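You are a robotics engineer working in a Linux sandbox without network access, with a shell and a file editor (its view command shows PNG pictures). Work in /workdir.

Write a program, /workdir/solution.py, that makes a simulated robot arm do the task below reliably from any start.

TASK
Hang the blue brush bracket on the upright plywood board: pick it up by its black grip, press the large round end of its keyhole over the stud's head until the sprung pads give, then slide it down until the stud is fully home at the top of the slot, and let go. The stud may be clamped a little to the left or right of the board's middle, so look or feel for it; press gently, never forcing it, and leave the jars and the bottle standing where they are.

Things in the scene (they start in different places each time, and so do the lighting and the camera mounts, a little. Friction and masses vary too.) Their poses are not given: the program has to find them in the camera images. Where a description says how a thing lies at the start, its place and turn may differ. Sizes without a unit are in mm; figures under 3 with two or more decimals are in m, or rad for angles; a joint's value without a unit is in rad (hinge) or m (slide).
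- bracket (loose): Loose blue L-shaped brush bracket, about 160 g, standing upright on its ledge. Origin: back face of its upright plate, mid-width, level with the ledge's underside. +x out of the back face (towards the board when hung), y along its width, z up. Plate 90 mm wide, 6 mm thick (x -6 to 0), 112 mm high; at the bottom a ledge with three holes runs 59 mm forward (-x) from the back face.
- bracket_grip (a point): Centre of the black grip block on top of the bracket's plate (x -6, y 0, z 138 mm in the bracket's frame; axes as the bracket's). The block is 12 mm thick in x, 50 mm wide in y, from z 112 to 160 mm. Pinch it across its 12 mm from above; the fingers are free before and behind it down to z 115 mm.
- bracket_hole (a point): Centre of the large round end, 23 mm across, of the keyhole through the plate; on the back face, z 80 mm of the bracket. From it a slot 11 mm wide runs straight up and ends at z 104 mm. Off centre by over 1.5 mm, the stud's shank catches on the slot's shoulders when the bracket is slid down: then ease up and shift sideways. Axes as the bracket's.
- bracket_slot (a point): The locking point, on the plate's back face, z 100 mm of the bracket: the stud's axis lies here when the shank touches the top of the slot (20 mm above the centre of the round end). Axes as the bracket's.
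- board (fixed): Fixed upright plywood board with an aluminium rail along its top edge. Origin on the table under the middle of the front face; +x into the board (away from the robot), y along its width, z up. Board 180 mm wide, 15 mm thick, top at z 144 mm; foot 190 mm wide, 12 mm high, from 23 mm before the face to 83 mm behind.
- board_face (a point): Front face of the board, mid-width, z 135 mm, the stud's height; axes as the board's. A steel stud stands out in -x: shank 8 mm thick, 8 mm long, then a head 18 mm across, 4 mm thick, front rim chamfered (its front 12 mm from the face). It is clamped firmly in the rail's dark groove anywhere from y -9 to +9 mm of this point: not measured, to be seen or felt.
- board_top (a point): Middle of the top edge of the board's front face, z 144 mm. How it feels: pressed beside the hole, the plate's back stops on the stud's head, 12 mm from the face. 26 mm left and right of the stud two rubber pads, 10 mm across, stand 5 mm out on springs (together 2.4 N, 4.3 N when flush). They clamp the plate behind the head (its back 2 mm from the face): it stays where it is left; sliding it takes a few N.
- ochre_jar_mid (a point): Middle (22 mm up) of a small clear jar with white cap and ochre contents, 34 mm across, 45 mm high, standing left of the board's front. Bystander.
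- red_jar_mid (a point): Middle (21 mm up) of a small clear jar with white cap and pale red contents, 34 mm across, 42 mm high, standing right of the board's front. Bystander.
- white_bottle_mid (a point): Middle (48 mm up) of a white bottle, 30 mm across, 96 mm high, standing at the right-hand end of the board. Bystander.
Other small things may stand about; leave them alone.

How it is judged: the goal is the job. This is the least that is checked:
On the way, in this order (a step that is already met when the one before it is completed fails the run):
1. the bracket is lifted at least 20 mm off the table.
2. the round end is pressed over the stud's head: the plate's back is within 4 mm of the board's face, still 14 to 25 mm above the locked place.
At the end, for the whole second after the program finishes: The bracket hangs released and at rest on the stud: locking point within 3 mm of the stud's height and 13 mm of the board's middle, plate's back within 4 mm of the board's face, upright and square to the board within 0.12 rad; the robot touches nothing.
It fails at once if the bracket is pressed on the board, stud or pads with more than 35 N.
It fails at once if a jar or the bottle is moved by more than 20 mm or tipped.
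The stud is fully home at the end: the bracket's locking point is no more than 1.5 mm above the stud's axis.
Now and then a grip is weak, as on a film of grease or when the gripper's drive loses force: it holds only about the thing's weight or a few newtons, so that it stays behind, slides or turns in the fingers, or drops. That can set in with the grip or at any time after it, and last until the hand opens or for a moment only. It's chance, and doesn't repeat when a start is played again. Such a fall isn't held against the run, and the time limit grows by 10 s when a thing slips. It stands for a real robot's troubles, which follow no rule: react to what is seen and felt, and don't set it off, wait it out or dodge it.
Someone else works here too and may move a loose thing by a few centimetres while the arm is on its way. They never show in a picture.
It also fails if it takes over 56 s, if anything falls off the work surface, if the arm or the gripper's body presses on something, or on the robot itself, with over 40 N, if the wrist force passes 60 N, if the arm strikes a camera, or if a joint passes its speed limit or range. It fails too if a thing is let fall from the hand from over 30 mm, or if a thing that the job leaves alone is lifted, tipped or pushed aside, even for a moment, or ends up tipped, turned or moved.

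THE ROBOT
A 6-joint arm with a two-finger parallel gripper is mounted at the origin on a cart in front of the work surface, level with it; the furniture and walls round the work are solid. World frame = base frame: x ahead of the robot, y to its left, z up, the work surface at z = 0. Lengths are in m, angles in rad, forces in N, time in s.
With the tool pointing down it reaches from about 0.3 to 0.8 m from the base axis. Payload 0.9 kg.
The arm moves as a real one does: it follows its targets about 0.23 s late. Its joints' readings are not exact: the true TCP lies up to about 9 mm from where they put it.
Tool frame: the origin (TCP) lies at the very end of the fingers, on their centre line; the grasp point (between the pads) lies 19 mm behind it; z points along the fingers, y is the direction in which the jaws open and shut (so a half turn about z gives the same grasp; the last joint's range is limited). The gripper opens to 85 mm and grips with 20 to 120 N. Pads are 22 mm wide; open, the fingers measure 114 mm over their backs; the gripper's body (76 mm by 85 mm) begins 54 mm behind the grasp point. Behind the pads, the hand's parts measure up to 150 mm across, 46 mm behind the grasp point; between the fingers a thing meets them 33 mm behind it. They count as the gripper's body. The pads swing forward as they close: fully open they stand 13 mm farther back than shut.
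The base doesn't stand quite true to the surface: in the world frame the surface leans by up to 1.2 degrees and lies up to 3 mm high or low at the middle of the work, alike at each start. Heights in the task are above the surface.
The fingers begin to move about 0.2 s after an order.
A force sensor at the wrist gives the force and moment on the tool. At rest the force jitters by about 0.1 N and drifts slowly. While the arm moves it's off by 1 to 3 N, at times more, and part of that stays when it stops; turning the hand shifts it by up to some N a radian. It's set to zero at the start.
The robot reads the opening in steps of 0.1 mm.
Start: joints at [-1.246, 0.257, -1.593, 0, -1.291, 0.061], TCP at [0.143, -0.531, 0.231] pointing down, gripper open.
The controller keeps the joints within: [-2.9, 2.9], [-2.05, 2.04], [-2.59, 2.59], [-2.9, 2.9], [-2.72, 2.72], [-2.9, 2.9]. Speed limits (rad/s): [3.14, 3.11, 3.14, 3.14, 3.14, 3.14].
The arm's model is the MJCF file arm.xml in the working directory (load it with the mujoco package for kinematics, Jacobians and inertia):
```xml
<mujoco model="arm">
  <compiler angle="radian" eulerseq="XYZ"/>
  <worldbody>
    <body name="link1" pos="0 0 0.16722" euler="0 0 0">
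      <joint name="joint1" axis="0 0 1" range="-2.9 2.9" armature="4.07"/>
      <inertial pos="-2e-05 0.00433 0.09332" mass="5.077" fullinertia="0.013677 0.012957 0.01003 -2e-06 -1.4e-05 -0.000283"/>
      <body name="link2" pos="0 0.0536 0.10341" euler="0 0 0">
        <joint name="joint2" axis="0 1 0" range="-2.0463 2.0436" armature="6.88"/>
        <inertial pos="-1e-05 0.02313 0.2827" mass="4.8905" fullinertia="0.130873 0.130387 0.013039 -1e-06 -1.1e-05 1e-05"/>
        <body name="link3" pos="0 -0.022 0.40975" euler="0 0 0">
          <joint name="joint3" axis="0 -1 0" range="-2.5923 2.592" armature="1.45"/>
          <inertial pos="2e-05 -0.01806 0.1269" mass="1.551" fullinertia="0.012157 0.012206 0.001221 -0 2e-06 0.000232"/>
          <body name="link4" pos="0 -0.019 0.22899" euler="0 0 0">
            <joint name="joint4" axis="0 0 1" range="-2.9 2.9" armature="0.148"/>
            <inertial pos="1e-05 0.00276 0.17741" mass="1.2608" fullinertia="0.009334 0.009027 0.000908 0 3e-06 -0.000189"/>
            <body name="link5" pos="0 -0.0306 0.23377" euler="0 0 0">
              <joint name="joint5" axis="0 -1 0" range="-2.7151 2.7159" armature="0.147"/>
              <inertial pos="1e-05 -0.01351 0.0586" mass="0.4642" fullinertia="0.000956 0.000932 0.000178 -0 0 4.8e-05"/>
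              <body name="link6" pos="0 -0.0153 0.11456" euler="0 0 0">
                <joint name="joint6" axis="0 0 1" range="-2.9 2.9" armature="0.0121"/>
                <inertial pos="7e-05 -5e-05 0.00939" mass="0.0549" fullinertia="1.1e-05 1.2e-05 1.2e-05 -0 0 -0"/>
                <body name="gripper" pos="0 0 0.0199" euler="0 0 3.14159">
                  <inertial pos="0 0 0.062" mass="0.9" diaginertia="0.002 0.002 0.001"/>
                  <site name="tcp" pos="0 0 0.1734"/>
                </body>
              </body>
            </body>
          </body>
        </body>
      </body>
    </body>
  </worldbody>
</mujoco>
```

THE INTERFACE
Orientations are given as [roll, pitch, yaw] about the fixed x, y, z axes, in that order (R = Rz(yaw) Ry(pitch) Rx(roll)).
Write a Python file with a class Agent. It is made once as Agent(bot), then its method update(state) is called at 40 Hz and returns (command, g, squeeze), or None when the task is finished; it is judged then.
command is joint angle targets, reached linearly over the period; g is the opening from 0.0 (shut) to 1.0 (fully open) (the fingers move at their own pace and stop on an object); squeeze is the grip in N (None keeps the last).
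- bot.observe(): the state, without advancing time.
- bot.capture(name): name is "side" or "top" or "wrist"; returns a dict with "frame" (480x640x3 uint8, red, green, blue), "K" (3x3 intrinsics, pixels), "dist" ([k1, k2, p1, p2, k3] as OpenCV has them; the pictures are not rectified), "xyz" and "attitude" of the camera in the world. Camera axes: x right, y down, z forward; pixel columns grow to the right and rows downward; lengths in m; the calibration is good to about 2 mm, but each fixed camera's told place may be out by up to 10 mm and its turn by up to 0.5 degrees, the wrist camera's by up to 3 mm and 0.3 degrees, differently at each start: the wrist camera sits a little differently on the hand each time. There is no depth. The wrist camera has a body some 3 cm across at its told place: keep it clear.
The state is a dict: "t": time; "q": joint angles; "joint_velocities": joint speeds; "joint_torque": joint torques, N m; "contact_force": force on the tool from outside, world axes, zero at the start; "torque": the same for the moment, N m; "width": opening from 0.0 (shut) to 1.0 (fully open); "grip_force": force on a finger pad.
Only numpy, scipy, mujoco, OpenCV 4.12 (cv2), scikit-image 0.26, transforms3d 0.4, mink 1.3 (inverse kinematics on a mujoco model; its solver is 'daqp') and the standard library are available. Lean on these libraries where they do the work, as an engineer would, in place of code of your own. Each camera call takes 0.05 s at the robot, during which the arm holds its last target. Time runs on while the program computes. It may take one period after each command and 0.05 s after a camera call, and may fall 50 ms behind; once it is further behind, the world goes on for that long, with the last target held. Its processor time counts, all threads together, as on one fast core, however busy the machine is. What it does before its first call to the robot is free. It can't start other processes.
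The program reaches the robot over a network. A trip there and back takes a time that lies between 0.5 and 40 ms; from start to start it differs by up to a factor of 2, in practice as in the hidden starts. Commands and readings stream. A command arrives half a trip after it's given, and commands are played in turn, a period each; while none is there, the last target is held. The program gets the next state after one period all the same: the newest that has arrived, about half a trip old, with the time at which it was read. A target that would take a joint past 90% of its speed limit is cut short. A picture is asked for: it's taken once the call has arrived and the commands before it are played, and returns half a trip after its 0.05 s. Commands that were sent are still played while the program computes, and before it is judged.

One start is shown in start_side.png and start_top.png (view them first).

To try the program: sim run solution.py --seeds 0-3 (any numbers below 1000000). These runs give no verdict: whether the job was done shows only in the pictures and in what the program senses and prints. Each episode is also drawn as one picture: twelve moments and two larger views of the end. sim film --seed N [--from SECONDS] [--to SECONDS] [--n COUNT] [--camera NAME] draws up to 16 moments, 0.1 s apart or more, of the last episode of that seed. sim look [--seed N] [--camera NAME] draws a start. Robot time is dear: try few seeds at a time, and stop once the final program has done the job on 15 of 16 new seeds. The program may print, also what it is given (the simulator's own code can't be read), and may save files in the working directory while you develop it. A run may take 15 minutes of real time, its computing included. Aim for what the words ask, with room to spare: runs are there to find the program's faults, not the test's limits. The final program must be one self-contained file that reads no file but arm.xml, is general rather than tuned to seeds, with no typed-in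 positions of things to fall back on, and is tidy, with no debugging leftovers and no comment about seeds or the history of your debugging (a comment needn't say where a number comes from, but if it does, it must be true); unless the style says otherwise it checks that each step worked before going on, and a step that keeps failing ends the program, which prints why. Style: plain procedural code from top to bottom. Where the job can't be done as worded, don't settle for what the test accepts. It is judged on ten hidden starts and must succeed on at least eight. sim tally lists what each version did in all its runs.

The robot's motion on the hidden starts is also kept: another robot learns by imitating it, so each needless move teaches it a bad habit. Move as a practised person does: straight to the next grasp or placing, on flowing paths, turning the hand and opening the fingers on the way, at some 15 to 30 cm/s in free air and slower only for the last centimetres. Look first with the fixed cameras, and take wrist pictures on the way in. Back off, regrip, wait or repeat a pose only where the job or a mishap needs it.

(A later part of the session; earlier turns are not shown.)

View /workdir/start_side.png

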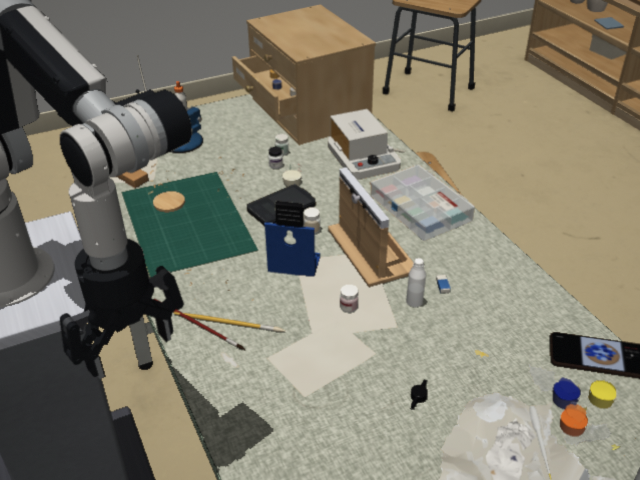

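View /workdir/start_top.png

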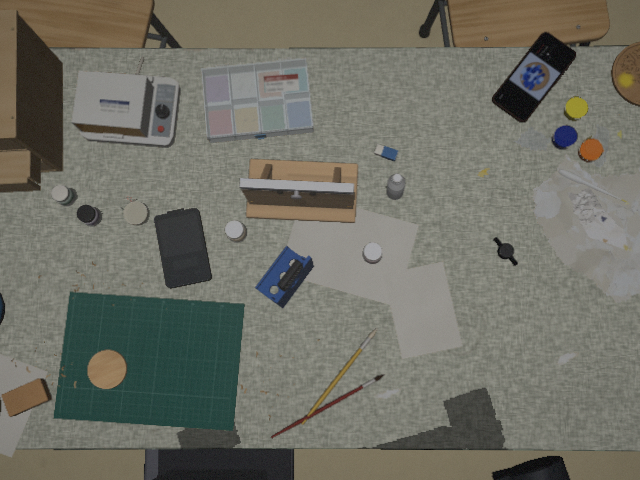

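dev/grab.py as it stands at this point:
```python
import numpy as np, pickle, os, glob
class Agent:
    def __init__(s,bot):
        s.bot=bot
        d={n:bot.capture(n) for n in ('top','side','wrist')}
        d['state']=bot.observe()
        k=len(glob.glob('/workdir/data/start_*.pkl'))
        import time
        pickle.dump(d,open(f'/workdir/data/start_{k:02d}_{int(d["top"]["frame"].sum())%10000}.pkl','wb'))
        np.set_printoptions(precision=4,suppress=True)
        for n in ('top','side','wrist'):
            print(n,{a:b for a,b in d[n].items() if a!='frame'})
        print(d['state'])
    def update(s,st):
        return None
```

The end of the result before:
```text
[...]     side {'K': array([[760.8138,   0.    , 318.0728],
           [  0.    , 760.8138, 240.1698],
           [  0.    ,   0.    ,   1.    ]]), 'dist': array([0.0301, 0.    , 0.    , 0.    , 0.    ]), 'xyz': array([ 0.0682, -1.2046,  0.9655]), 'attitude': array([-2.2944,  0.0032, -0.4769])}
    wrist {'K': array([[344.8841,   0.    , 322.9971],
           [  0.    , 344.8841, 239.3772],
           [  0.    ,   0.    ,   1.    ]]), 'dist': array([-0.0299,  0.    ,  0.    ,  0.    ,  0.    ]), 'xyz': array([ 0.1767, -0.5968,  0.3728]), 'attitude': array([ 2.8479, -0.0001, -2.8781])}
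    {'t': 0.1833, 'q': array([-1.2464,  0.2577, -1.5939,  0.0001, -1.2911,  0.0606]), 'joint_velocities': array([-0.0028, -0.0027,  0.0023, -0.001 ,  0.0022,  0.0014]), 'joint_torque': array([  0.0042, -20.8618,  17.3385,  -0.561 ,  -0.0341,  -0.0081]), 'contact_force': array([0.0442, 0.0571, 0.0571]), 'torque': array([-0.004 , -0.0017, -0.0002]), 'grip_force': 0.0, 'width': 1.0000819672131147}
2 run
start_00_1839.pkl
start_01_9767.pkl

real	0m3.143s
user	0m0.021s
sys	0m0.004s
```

```bash
cd /workdir; cat > dev/k.py <<'E'
import numpy as np, pickle, glob, mujoco, cv2
from scipy.spatial.transform import Rotation as Ro
np.set_printoptions(precision=4,suppress=True)
m=mujoco.MjModel.from_xml_path('arm.xml'); d=mujoco.MjData(m)
for f in sorted(glob.glob('data/start*')):
    D=pickle.load(open(f,'rb'))
    d.qpos[:]=D['state']['q']; mujoco.mj_kinematics(m,d)
    p=d.site_xpos[0]; R=d.site_xmat[0].reshape(3,3)
    w=D['wrist']; Rc=Ro.from_euler('xyz',w['attitude']).as_matrix()
    print(p,R); print(R.T@(w['xyz']-p)); print(R.T@Rc)
    im=D['top']['frame'][120:360,190:430,::-1]
    im2=D['side']['frame'][140:380,200:440,::-1]
    cv2.imwrite(f'/tmp/z{f[11:13]}.png',cv2.resize(np.hstack([im,im2]),None,fx=4,fy=4,interpolation=cv2.INTER_CUBIC))
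E
python dev/k.py
```

View /tmp/z00.png

View /tmp/z01.png

```text
[ 0.1433 -0.5307  0.2307] [[ 0.2607 -0.9654 -0.0003]
 [-0.9654 -0.2607  0.0011]
 [-0.0011  0.     -1.    ]]
[ 0.0724 -0.015  -0.1422]
[[-0.0003 -0.9575 -0.2884]
 [ 1.     -0.0003 -0.    ]
 [-0.0001 -0.2884  0.9575]]
[ 0.1433 -0.5307  0.2307] [[ 0.2607 -0.9654 -0.0003]
 [-0.9654 -0.2607  0.0011]
 [-0.0011  0.     -1.    ]]
[ 0.0724 -0.015  -0.1422]
[[-0.0003 -0.9575 -0.2884]
 [ 1.     -0.0003 -0.    ]
 [-0.0001 -0.2884  0.9575]]
```

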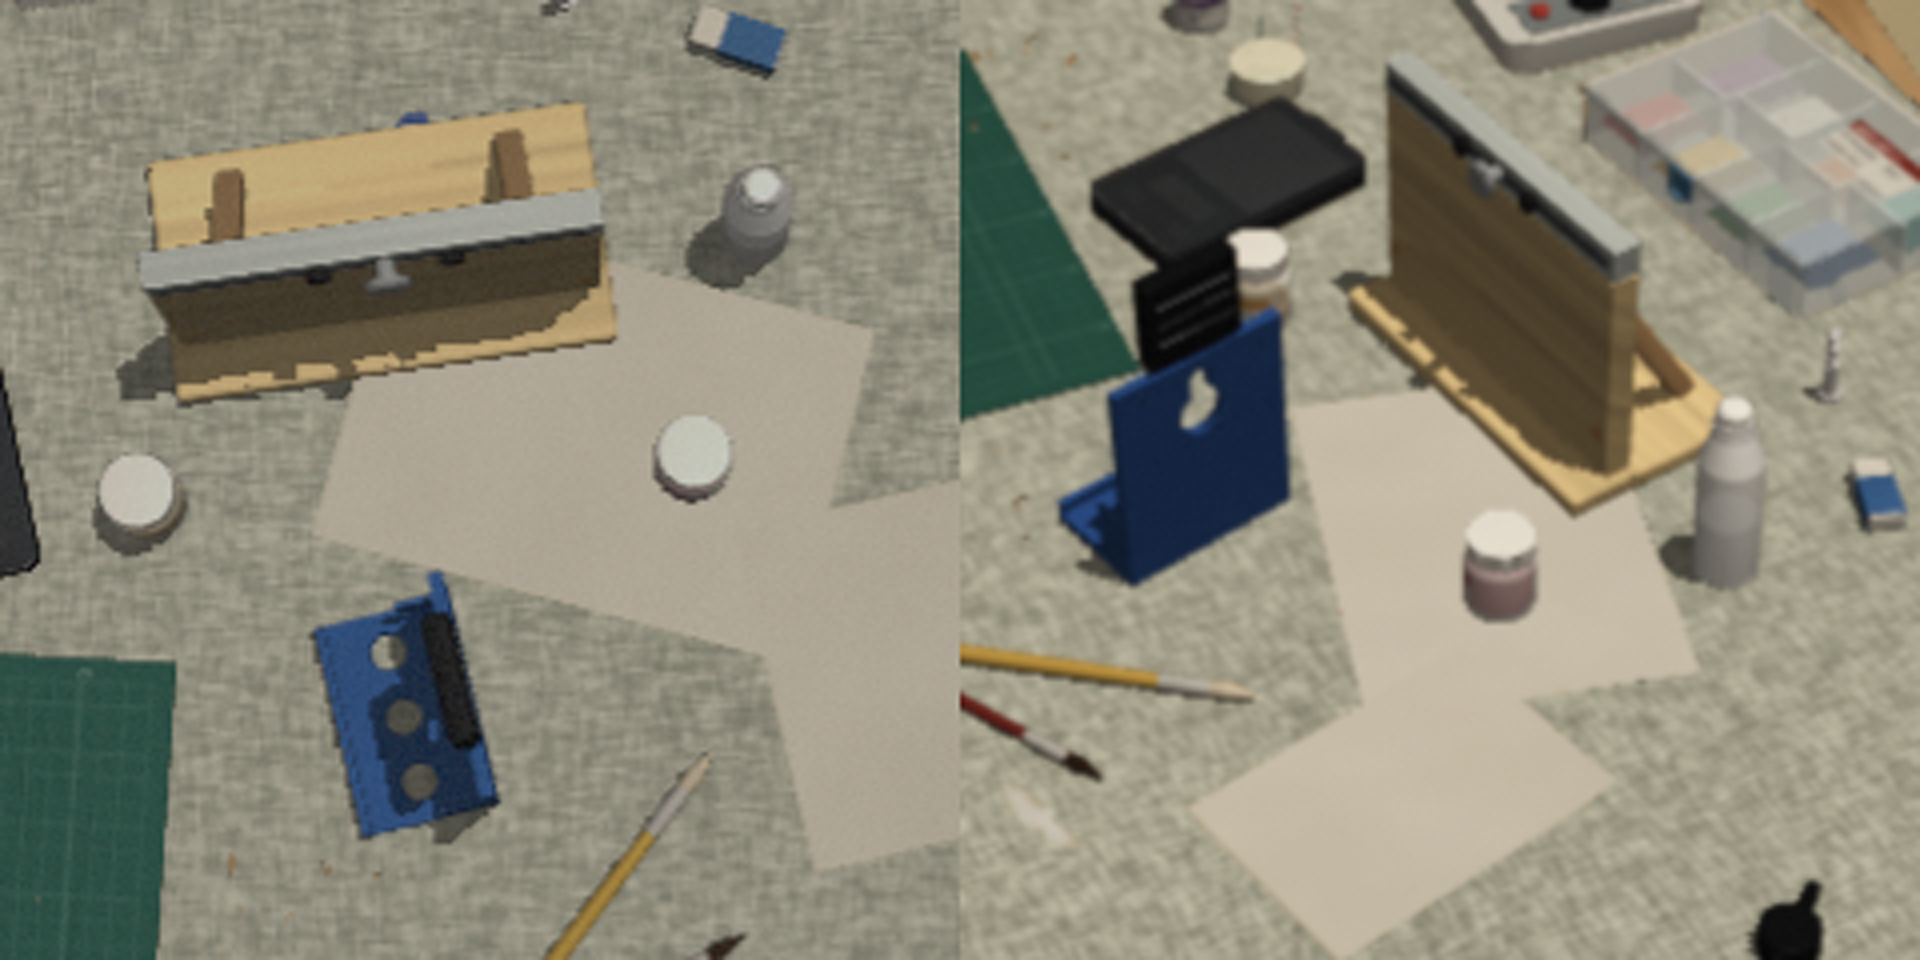

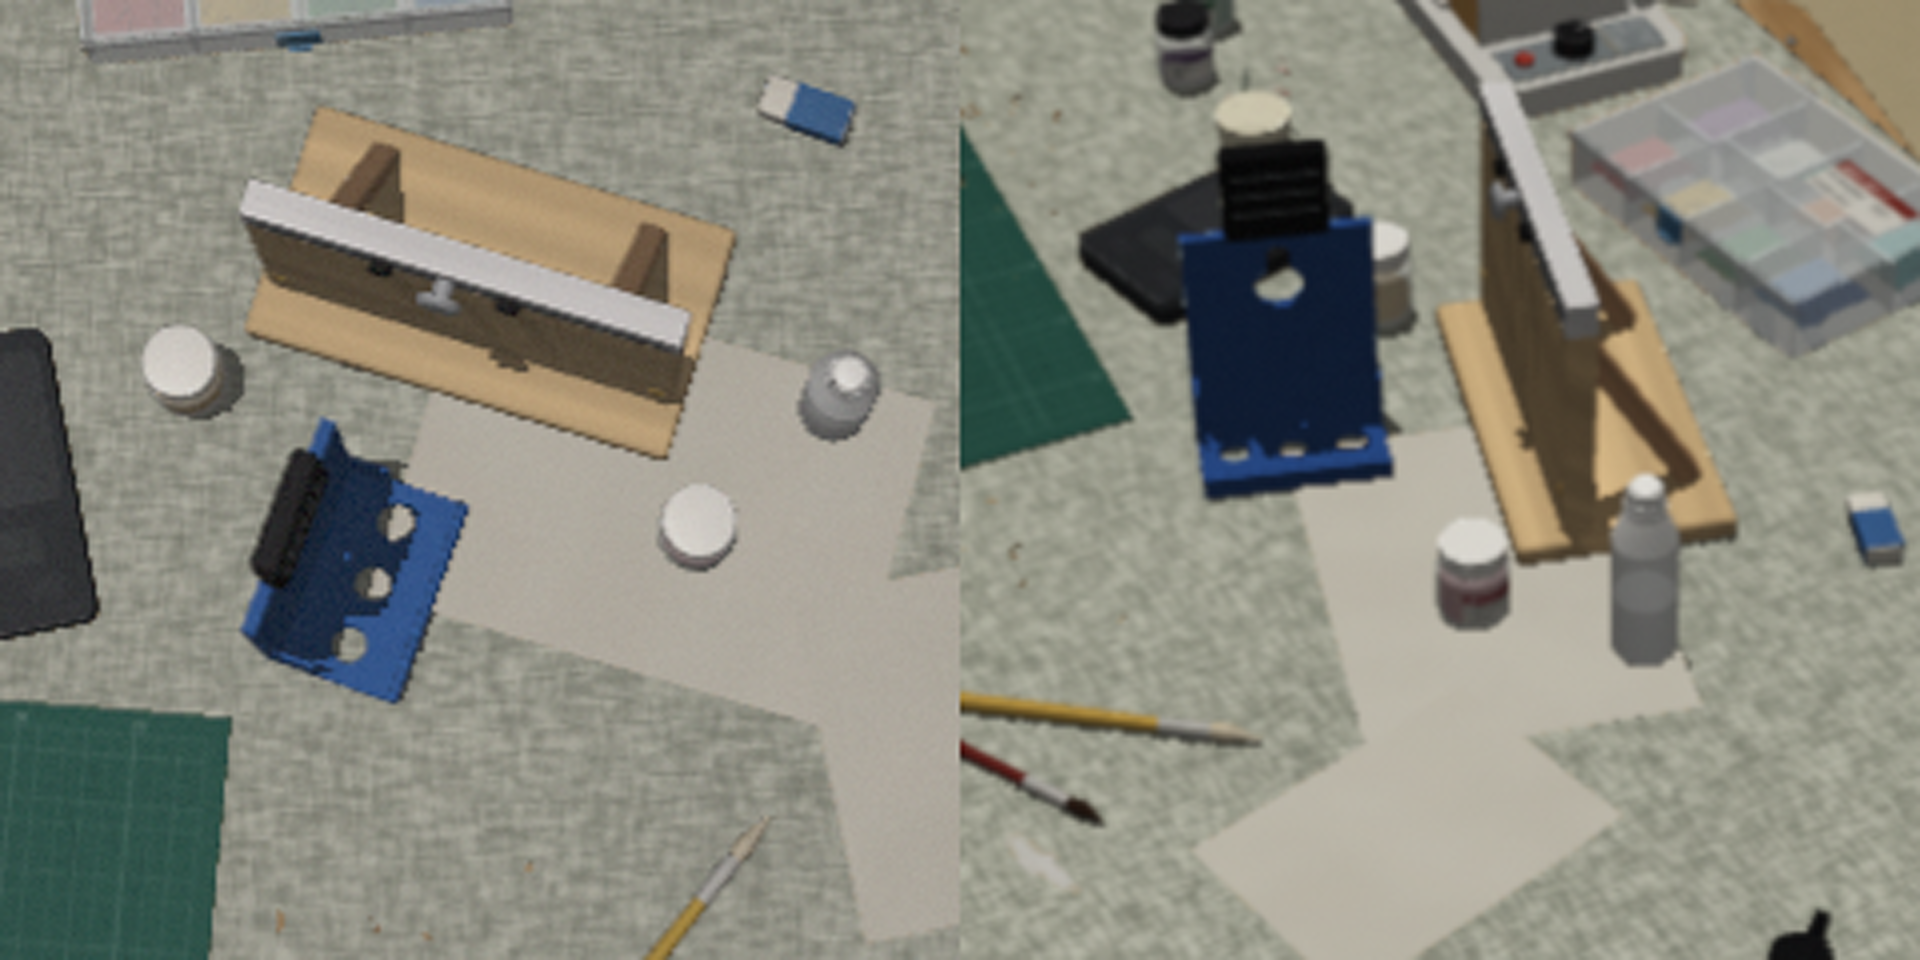

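```bash
cd /workdir; rm data/*; cat > dev/grab.py <<'E'
import numpy as np, pickle
class Agent:
    def __init__(s,bot):
        d={n:bot.capture(n) for n in ('top','side','wrist')}
        d['state']=bot.observe()
        k=int(d["top"]["frame"].sum())%100000
        pickle.dump(d,open(f'/workdir/data/start_{k}.pkl','wb'))
        print('ID',k)
    def update(s,st):
        return None
E
sim run dev/grab.py --seeds 0-11 | tee /tmp/o.txt | grep -E "seed|ID" | paste - - | awk '{gsub(":","",$2); printf "mv data/start_%s.pkl data/s%02d.pkl\n",$NF,$2}' | sh; ls data
python -c "
import cv2,numpy as np,pickle,glob
ims=[];ws=[]
for f in sorted(glob.glob('data/s*.pkl')):
    D=pickle.load(open(f,'rb')); im=D['top']['frame']
    ims.append(cv2.resize(im[100:370,170:490,::-1],None,fx=1.5,fy=1.5))
    g=cv2.GaussianBlur(im,(0,0),1).astype(float); w=(g[...,0]-g[...,2])/(g.sum(2)+10)
    w=w-np.median(w)
    ws.append(cv2.resize(np.clip(128+w*800,0,255).astype(np.uint8)[100:370,170:490],None,fx=1.5,fy=1.5))
cv2.imwrite('/tmp/a.png',np.vstack([np.hstack(ims[i:i+4]) for i in (0,4,8)]))
cv2.imwrite('/tmp/b.png',np.vstack([np.hstack(ws[i:i+4]) for i in (0,4,8)]))
"
```

View /tmp/a.png

View /tmp/b.png

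```text
s00.pkl
s01.pkl
s02.pkl
s03.pkl
s04.pkl
s05.pkl
s06.pkl
s07.pkl
s08.pkl
s09.pkl
s10.pkl
s11.pkl
```

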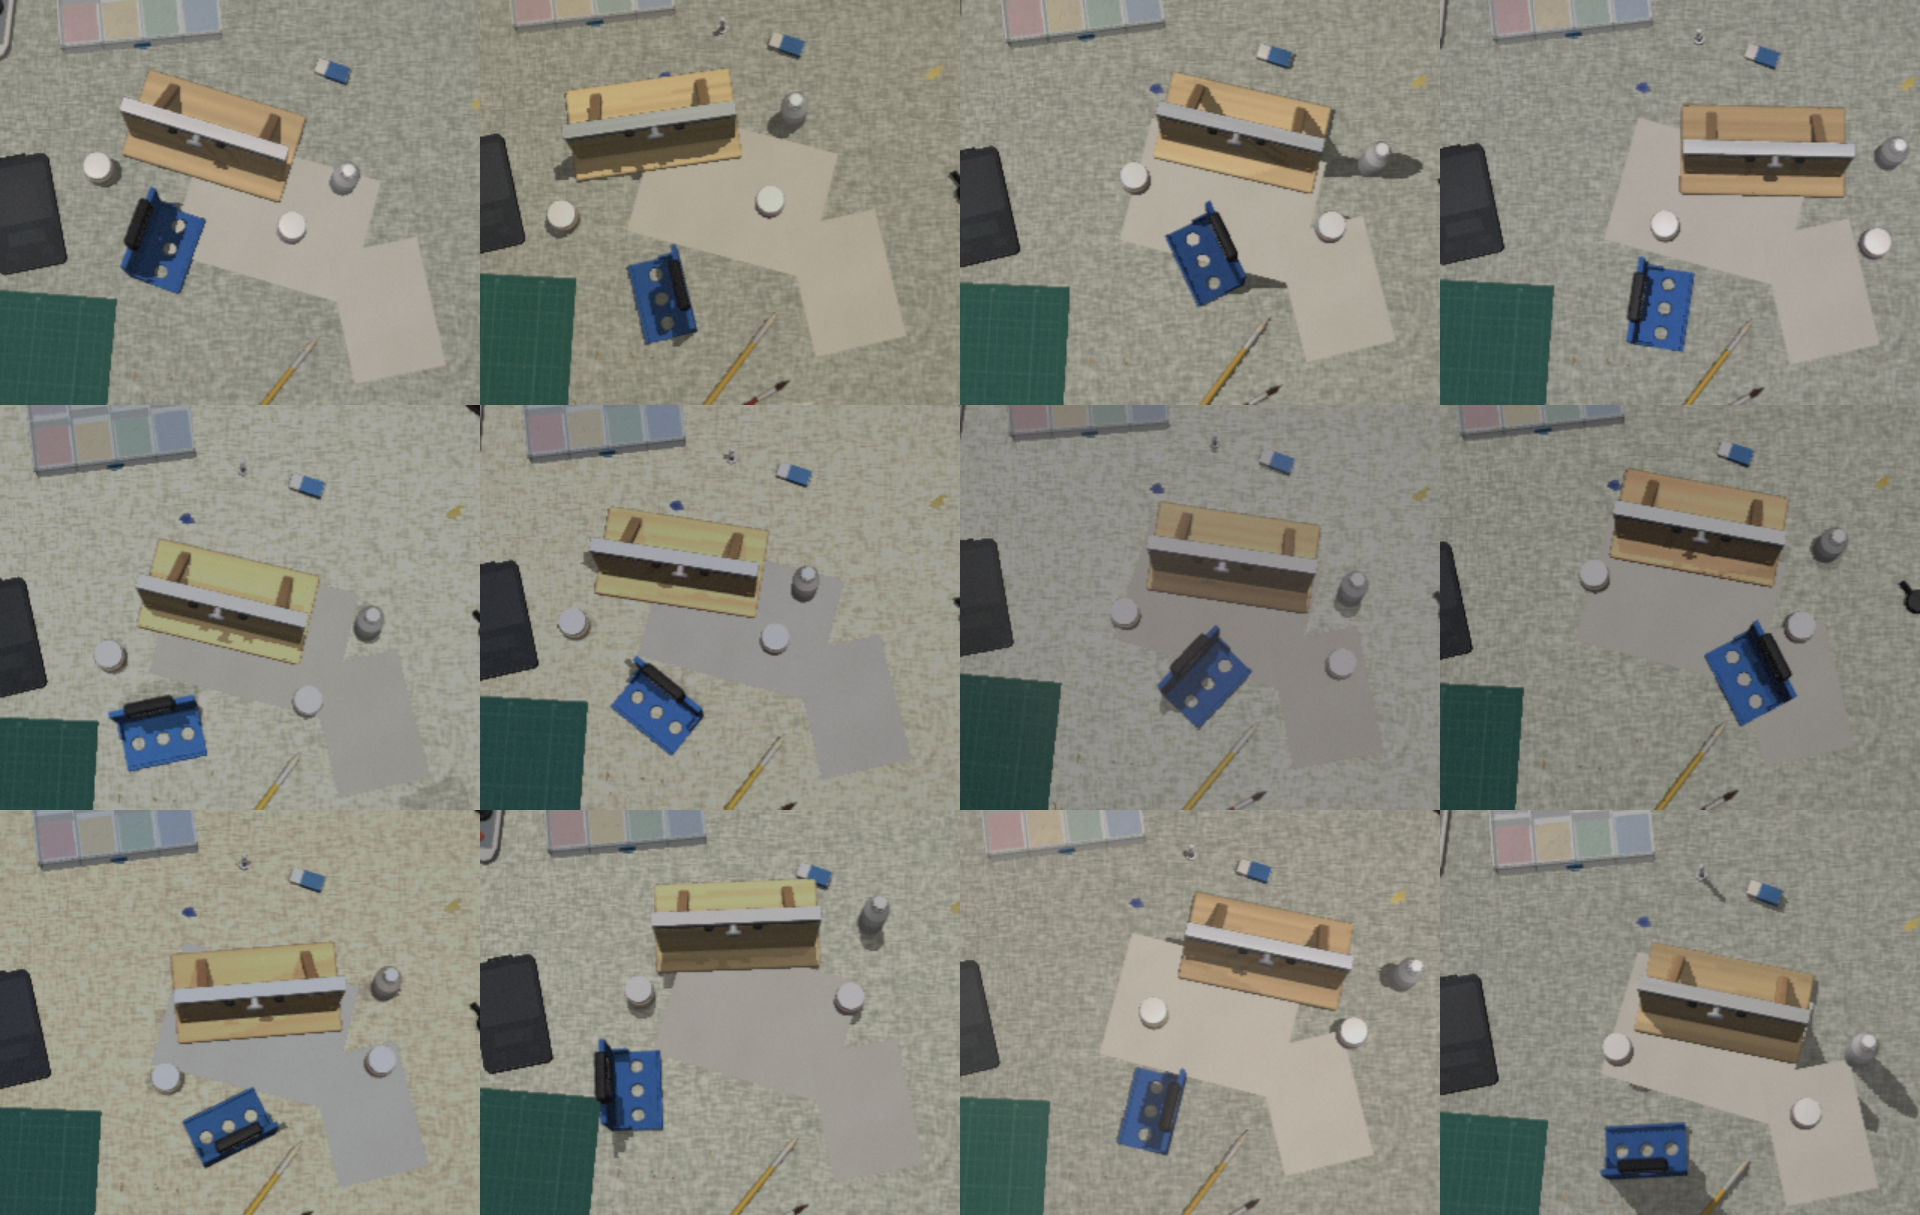

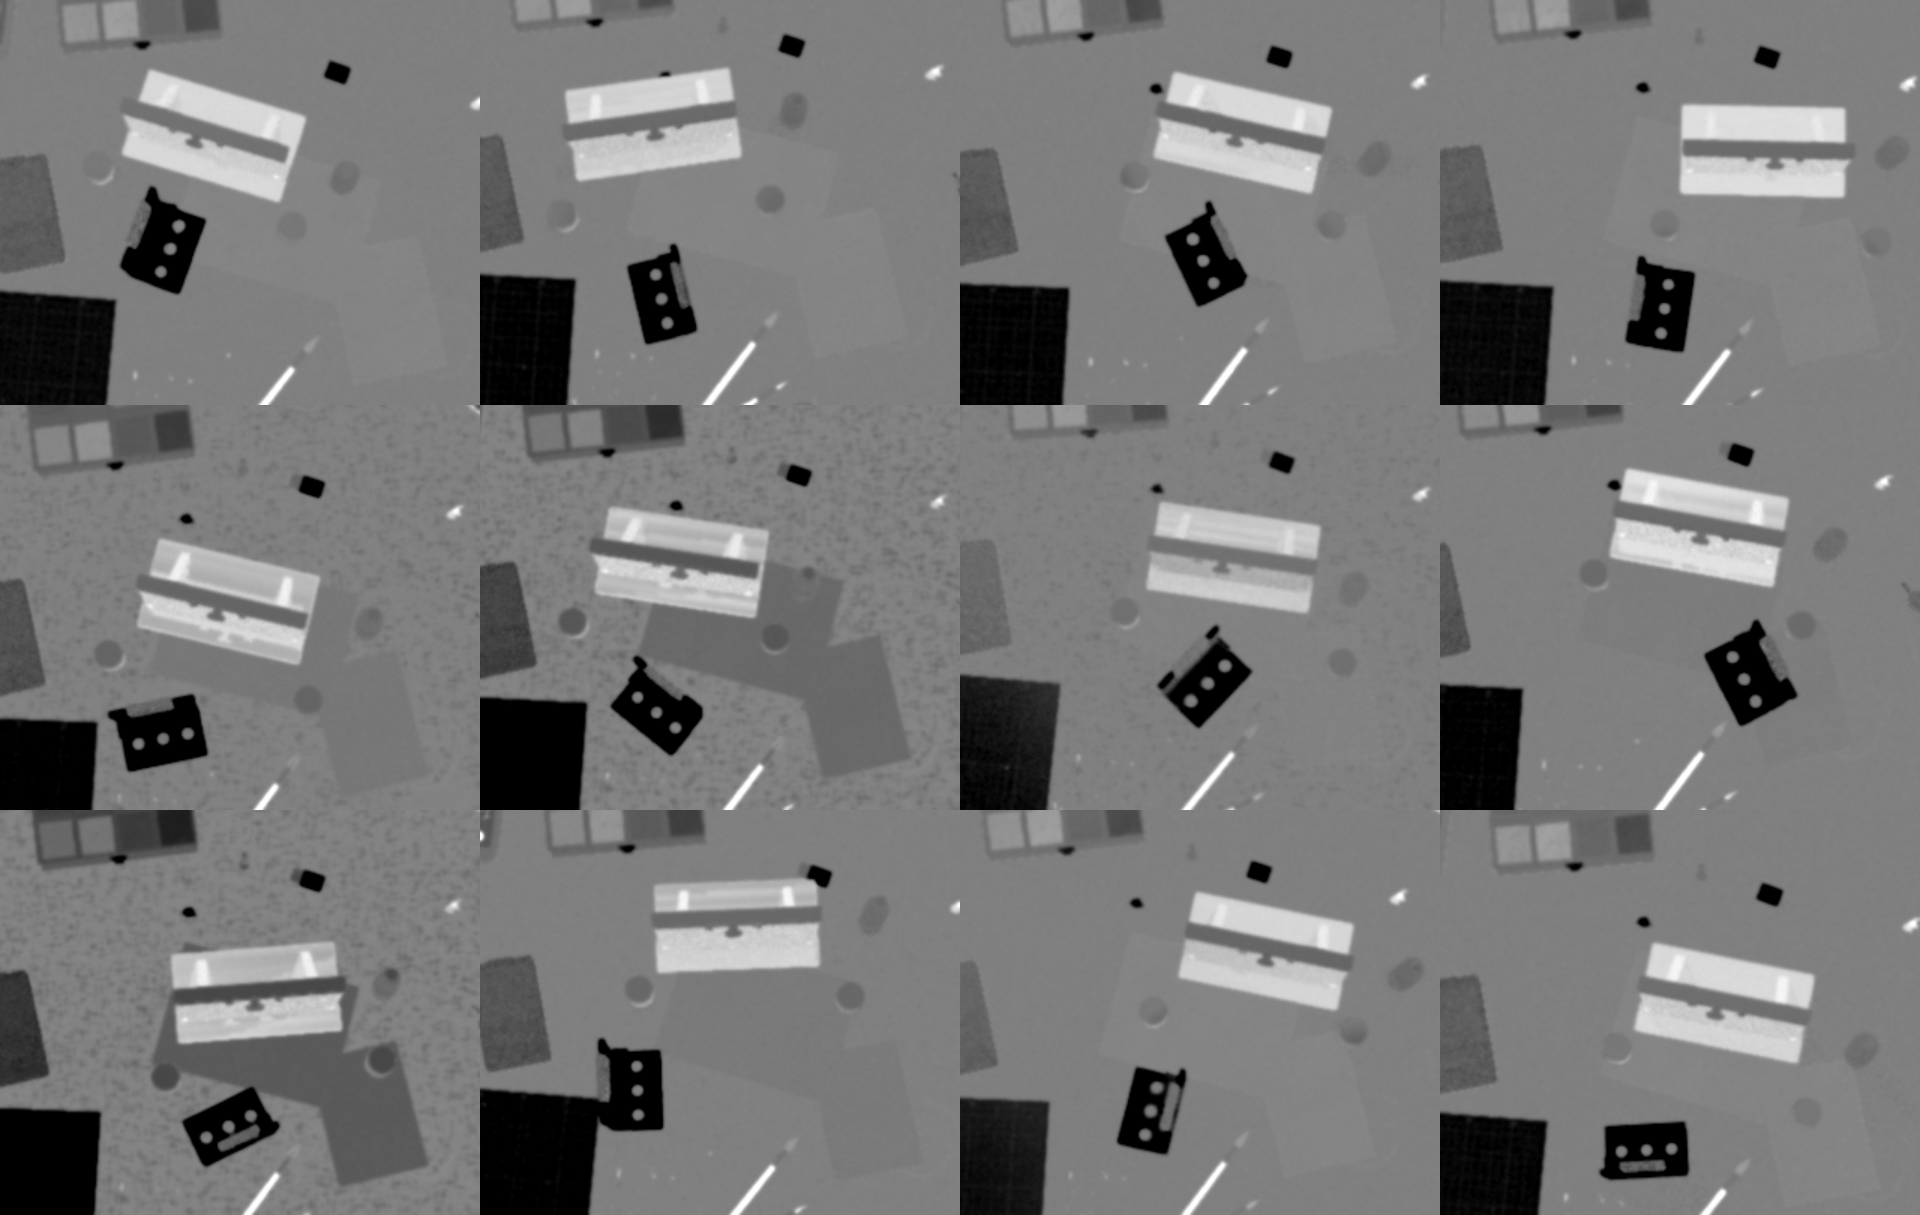

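```bash
cd /workdir; cat > dev/rough.py <<'E'
import numpy as np, cv2, pickle, mujoco, mink, time
from scipy.spatial.transform import Rotation as Ro
from scipy.optimize import minimize
def pose(p,rpy):
    T=np.eye(4);T[:3,:3]=Ro.from_euler('xyz',rpy).as_matrix();T[:3,3]=p;return T
def proj(s,P):
    T=pose(s['xyz'],s['attitude']);c=(P-T[:3,3])@T[:3,:3];u=c[:,:2]/c[:,2:]
    u=u*(1+s['dist'][0]*(u**2).sum(1,keepdims=True));return u*s['K'][0,0]+s['K'][:2,2]
def back(s,uv,z):
    T=pose(s['xyz'],s['attitude']);u=cv2.undistortPoints(np.array(uv,float).reshape(-1,1,2),s['K'],s['dist'])[:,0]
    r=np.c_[u,np.ones(len(u))]@T[:3,:3].T;return T[:3,3]+r*((z-T[2,3])/r[:,2:])
def box(x,y,z): return np.array([[a,b,c] for a in x for b in y for c in z])/1000
def sil(s,T,parts):
    m=np.zeros((480,640),np.uint8)
    for b,v in parts: cv2.fillConvexPoly(m,cv2.convexHull((proj(s,b@T[:3,:3].T+T[:3,3])*16).astype(np.int32)),v,8,4)
    return m
def find(s):
    g=cv2.GaussianBlur(s['frame'],(0,0),.8).astype(np.float32);S=g.sum(2)+20
    blue=((g[...,2]-g[...,:2].max(2))/S>.08).astype(np.uint8)
    n,l,st,c=cv2.connectedComponentsWithStats(blue);k=1+np.argmax(st[1:,4]);m=(l==k)
    ctr=back(s,c[k],.02)[0]
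    parts=[(box((-59,0),(-45,45),(0,6)),1),(box((-6,0),(-45,45),(0,112)),1),(box((-12,0),(-25,25),(112,160)),0)]
    best=[]
    for a in np.arange(0,6.28,.1):
        T=pose([ctr[0]+.028*np.cos(a),ctr[1]+.028*np.sin(a),0],[0,0,a])
        for _ in range(2):
            r=sil(s,T,parts);M=cv2.moments(r);T[:2,3]+=(ctr-back(s,[M['m10']/M['m00'],M['m01']/M['m00']],.02)[0])[:2]
        r=sil(s,T,parts);best.append(((r!=m).sum(),T[0,3],T[1,3],a))
    br=min(best)[1:]
    w=(g[...,0]-g[...,2])/S;w=(w-np.median(w)>.04).astype(np.uint8)
    w=cv2.morphologyEx(cv2.morphologyEx(w,cv2.MORPH_OPEN,np.ones((5,5))),cv2.MORPH_CLOSE,np.ones((17,17)))
    best=[]
    for c in cv2.findContours(w,0,1)[0]:
        if len(c)<50: continue
        P=back(s,c[:,0],.012)[:,:2].astype(np.float32);(x,y),(a,b),t=cv2.minAreaRect(P)
        t=np.radians(t)
        if a>b: a,b,t=b,a,t+np.pi/2
        t=(t+np.pi/2)%np.pi-np.pi/2
        best.append((abs(a-.106)+abs(b-.19),x-.03*np.cos(t),y-.03*np.sin(t),t))
    return np.array(br),np.array(min(best)[1:])
E
python -c "
import sys;sys.path.insert(0,'dev')
from rough import *
import glob
np.set_printoptions(precision=3,suppress=True)
for f in sorted(glob.glob('data/s*.pkl')): print(f,find(pickle.load(open(f,'rb'))['top']))
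"
cat dev/rough.py > dev/explore.py; cat >> dev/explore.py <<'E'
class Agent:
    def __init__(s,bot):
        s.bot=bot; s.m=mujoco.MjModel.from_xml_path('arm.xml'); s.c=mink.Configuration(s.m)
        s.task=mink.FrameTask('tcp','site',1.,1.)
        s.st=bot.observe(); s.c.update(s.st['q']); s.gen=s.run(); s.log=[]; s.shots=[]; s.g=1.
        T=s.c.get_transform_frame_to_world('tcp','site').as_matrix(); s.x=np.r_[T[:3,3],np.arctan2(T[1,0],T[0,0])]
    def cmd(s):
        s.task.set_target(mink.SE3.from_matrix(pose(s.x[:3],[np.pi,0,s.x[3]])))
        for _ in range(2): s.c.integrate_inplace(mink.solve_ik(s.c,[s.task],1.,'daqp',1e-6),1.)
        s.log.append((s.st,s.x.copy(),s.c.q.copy()))
        return s.c.q.copy(),s.g,80.
    def move(s,x,T,wait=0.,shots=()):
        a=s.x.copy();n=int(T*40)
        for i in range(1,n+1):
            u=i/n;s.x=a+(np.array(x)-a)*(10*u**3-15*u**4+6*u**5);yield s.cmd()
            if any(i==int(n*k) for k in shots): s.shot()
        for i in range(int(wait*40)): yield s.cmd()
    def shot(s,n='wrist'):
        b=s.bot.observe();d=s.bot.capture(n);d['name']=n;d['before']=b;d['state']=s.bot.observe();s.shots.append(d)
    def run(s):
        s.shot('top');s.shot('side');br,bo=find(s.shots[0]);print(br,bo)
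        a=(br[2]+1.5)%(2*np.pi)-1.5
        g=br[:2]-.006*np.array([np.cos(a),np.sin(a)]);s.g=.6
        yield from s.move([*g,.25,a-np.pi/2],2.5,.6,(.5,.7));s.shot()
        yield from s.move([*g,.18,a-np.pi/2],.8,.6);s.shot()
        yield from s.move([*g,.125,a-np.pi/2],1.,.6);s.shot()
        s.g=0.
        yield from s.move(s.x,.1,1.2);s.shot();s.shot('side')
        yield from s.move(s.x+[0,0,.06,0],.8,.6);s.shot()
        n=np.array([np.cos(bo[2]),np.sin(bo[2])])
        for d in (.09,.06,.04):
            yield from s.move([*(bo[:2]-d*n),.182,bo[2]-np.pi/2],1.5 if d>.08 else .6,.6);s.shot()
        s.shot('side');s.shot('top')
        yield from s.move([*(bo[:2]-.09*n),.19,bo[2]-np.pi/2],.6)
        yield from s.move([*(bo[:2]-.09*n),.19,bo[2]-1.5*np.pi],2.,.6);s.shot()
        yield from s.move([*(bo[:2]-.09*n),.19,bo[2]-1.*np.pi],1.5,.6);s.shot()
        pickle.dump((s.shots,s.log),open('/workdir/data/explore.pkl','wb'))
    def update(s,st):
        s.st=st; return next(s.gen,None)
E
sim run dev/explore.py --seeds 4
```

```text
data/s00.pkl (array([ 0.526, -0.164,  1.2  ]), array([ 0.615, -0.233, -0.298]))
data/s01.pkl (array([ 0.424, -0.25 ,  4.9  ]), array([ 0.586, -0.217,  0.128]))
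data/s02.pkl (array([ 0.497, -0.317,  5.1  ]), array([ 0.604, -0.329, -0.26 ]))
data/s03.pkl (array([ 0.428, -0.239,  1.4  ]), array([ 0.573, -0.386, -0.035]))
data/s04.pkl (array([ 0.452, -0.199,  0.2  ]), array([ 0.543, -0.275, -0.27 ]))
data/s05.pkl (array([ 0.461, -0.235,  5.6  ]), array([ 0.58 , -0.24 , -0.175]))
data/s06.pkl (array([ 0.468, -0.286,  1.   ]), array([ 0.57 , -0.331, -0.126]))
data/s07.pkl (array([ 0.474, -0.412,  5.2  ]), array([ 0.603, -0.33 , -0.193]))
data/s08.pkl (array([ 0.403, -0.299,  3.6  ]), array([ 0.552, -0.323,  0.053]))
data/s09.pkl (array([ 0.47 , -0.142,  1.6  ]), array([ 0.633, -0.288,  0.047]))
data/s10.pkl (array([ 0.432, -0.272,  4.7  ]), array([ 0.587, -0.379, -0.236]))
data/s11.pkl (array([ 0.374, -0.25 ,  3.2  ]), array([ 0.543, -0.329, -0.191]))
seed 4: stopped at 16.47 s: the force at the wrist passed 60 N (16.47 s, 0.08 s of it while the program computed)
  peaks (forces smoothed over 0.04 s; joint_speed as a share of its limit): {'wrist_N': 97.91, 'joint_speed': 0.78}
  printed:
    [ 0.45239993 -0.19918351  0.2       ] [ 0.54315725 -0.27495719 -0.2702484 ]
seed 4 drawn, picture: /workdir/pics/film_15_4.png
1 run
```

View /workdir/pics/film_15_4.png

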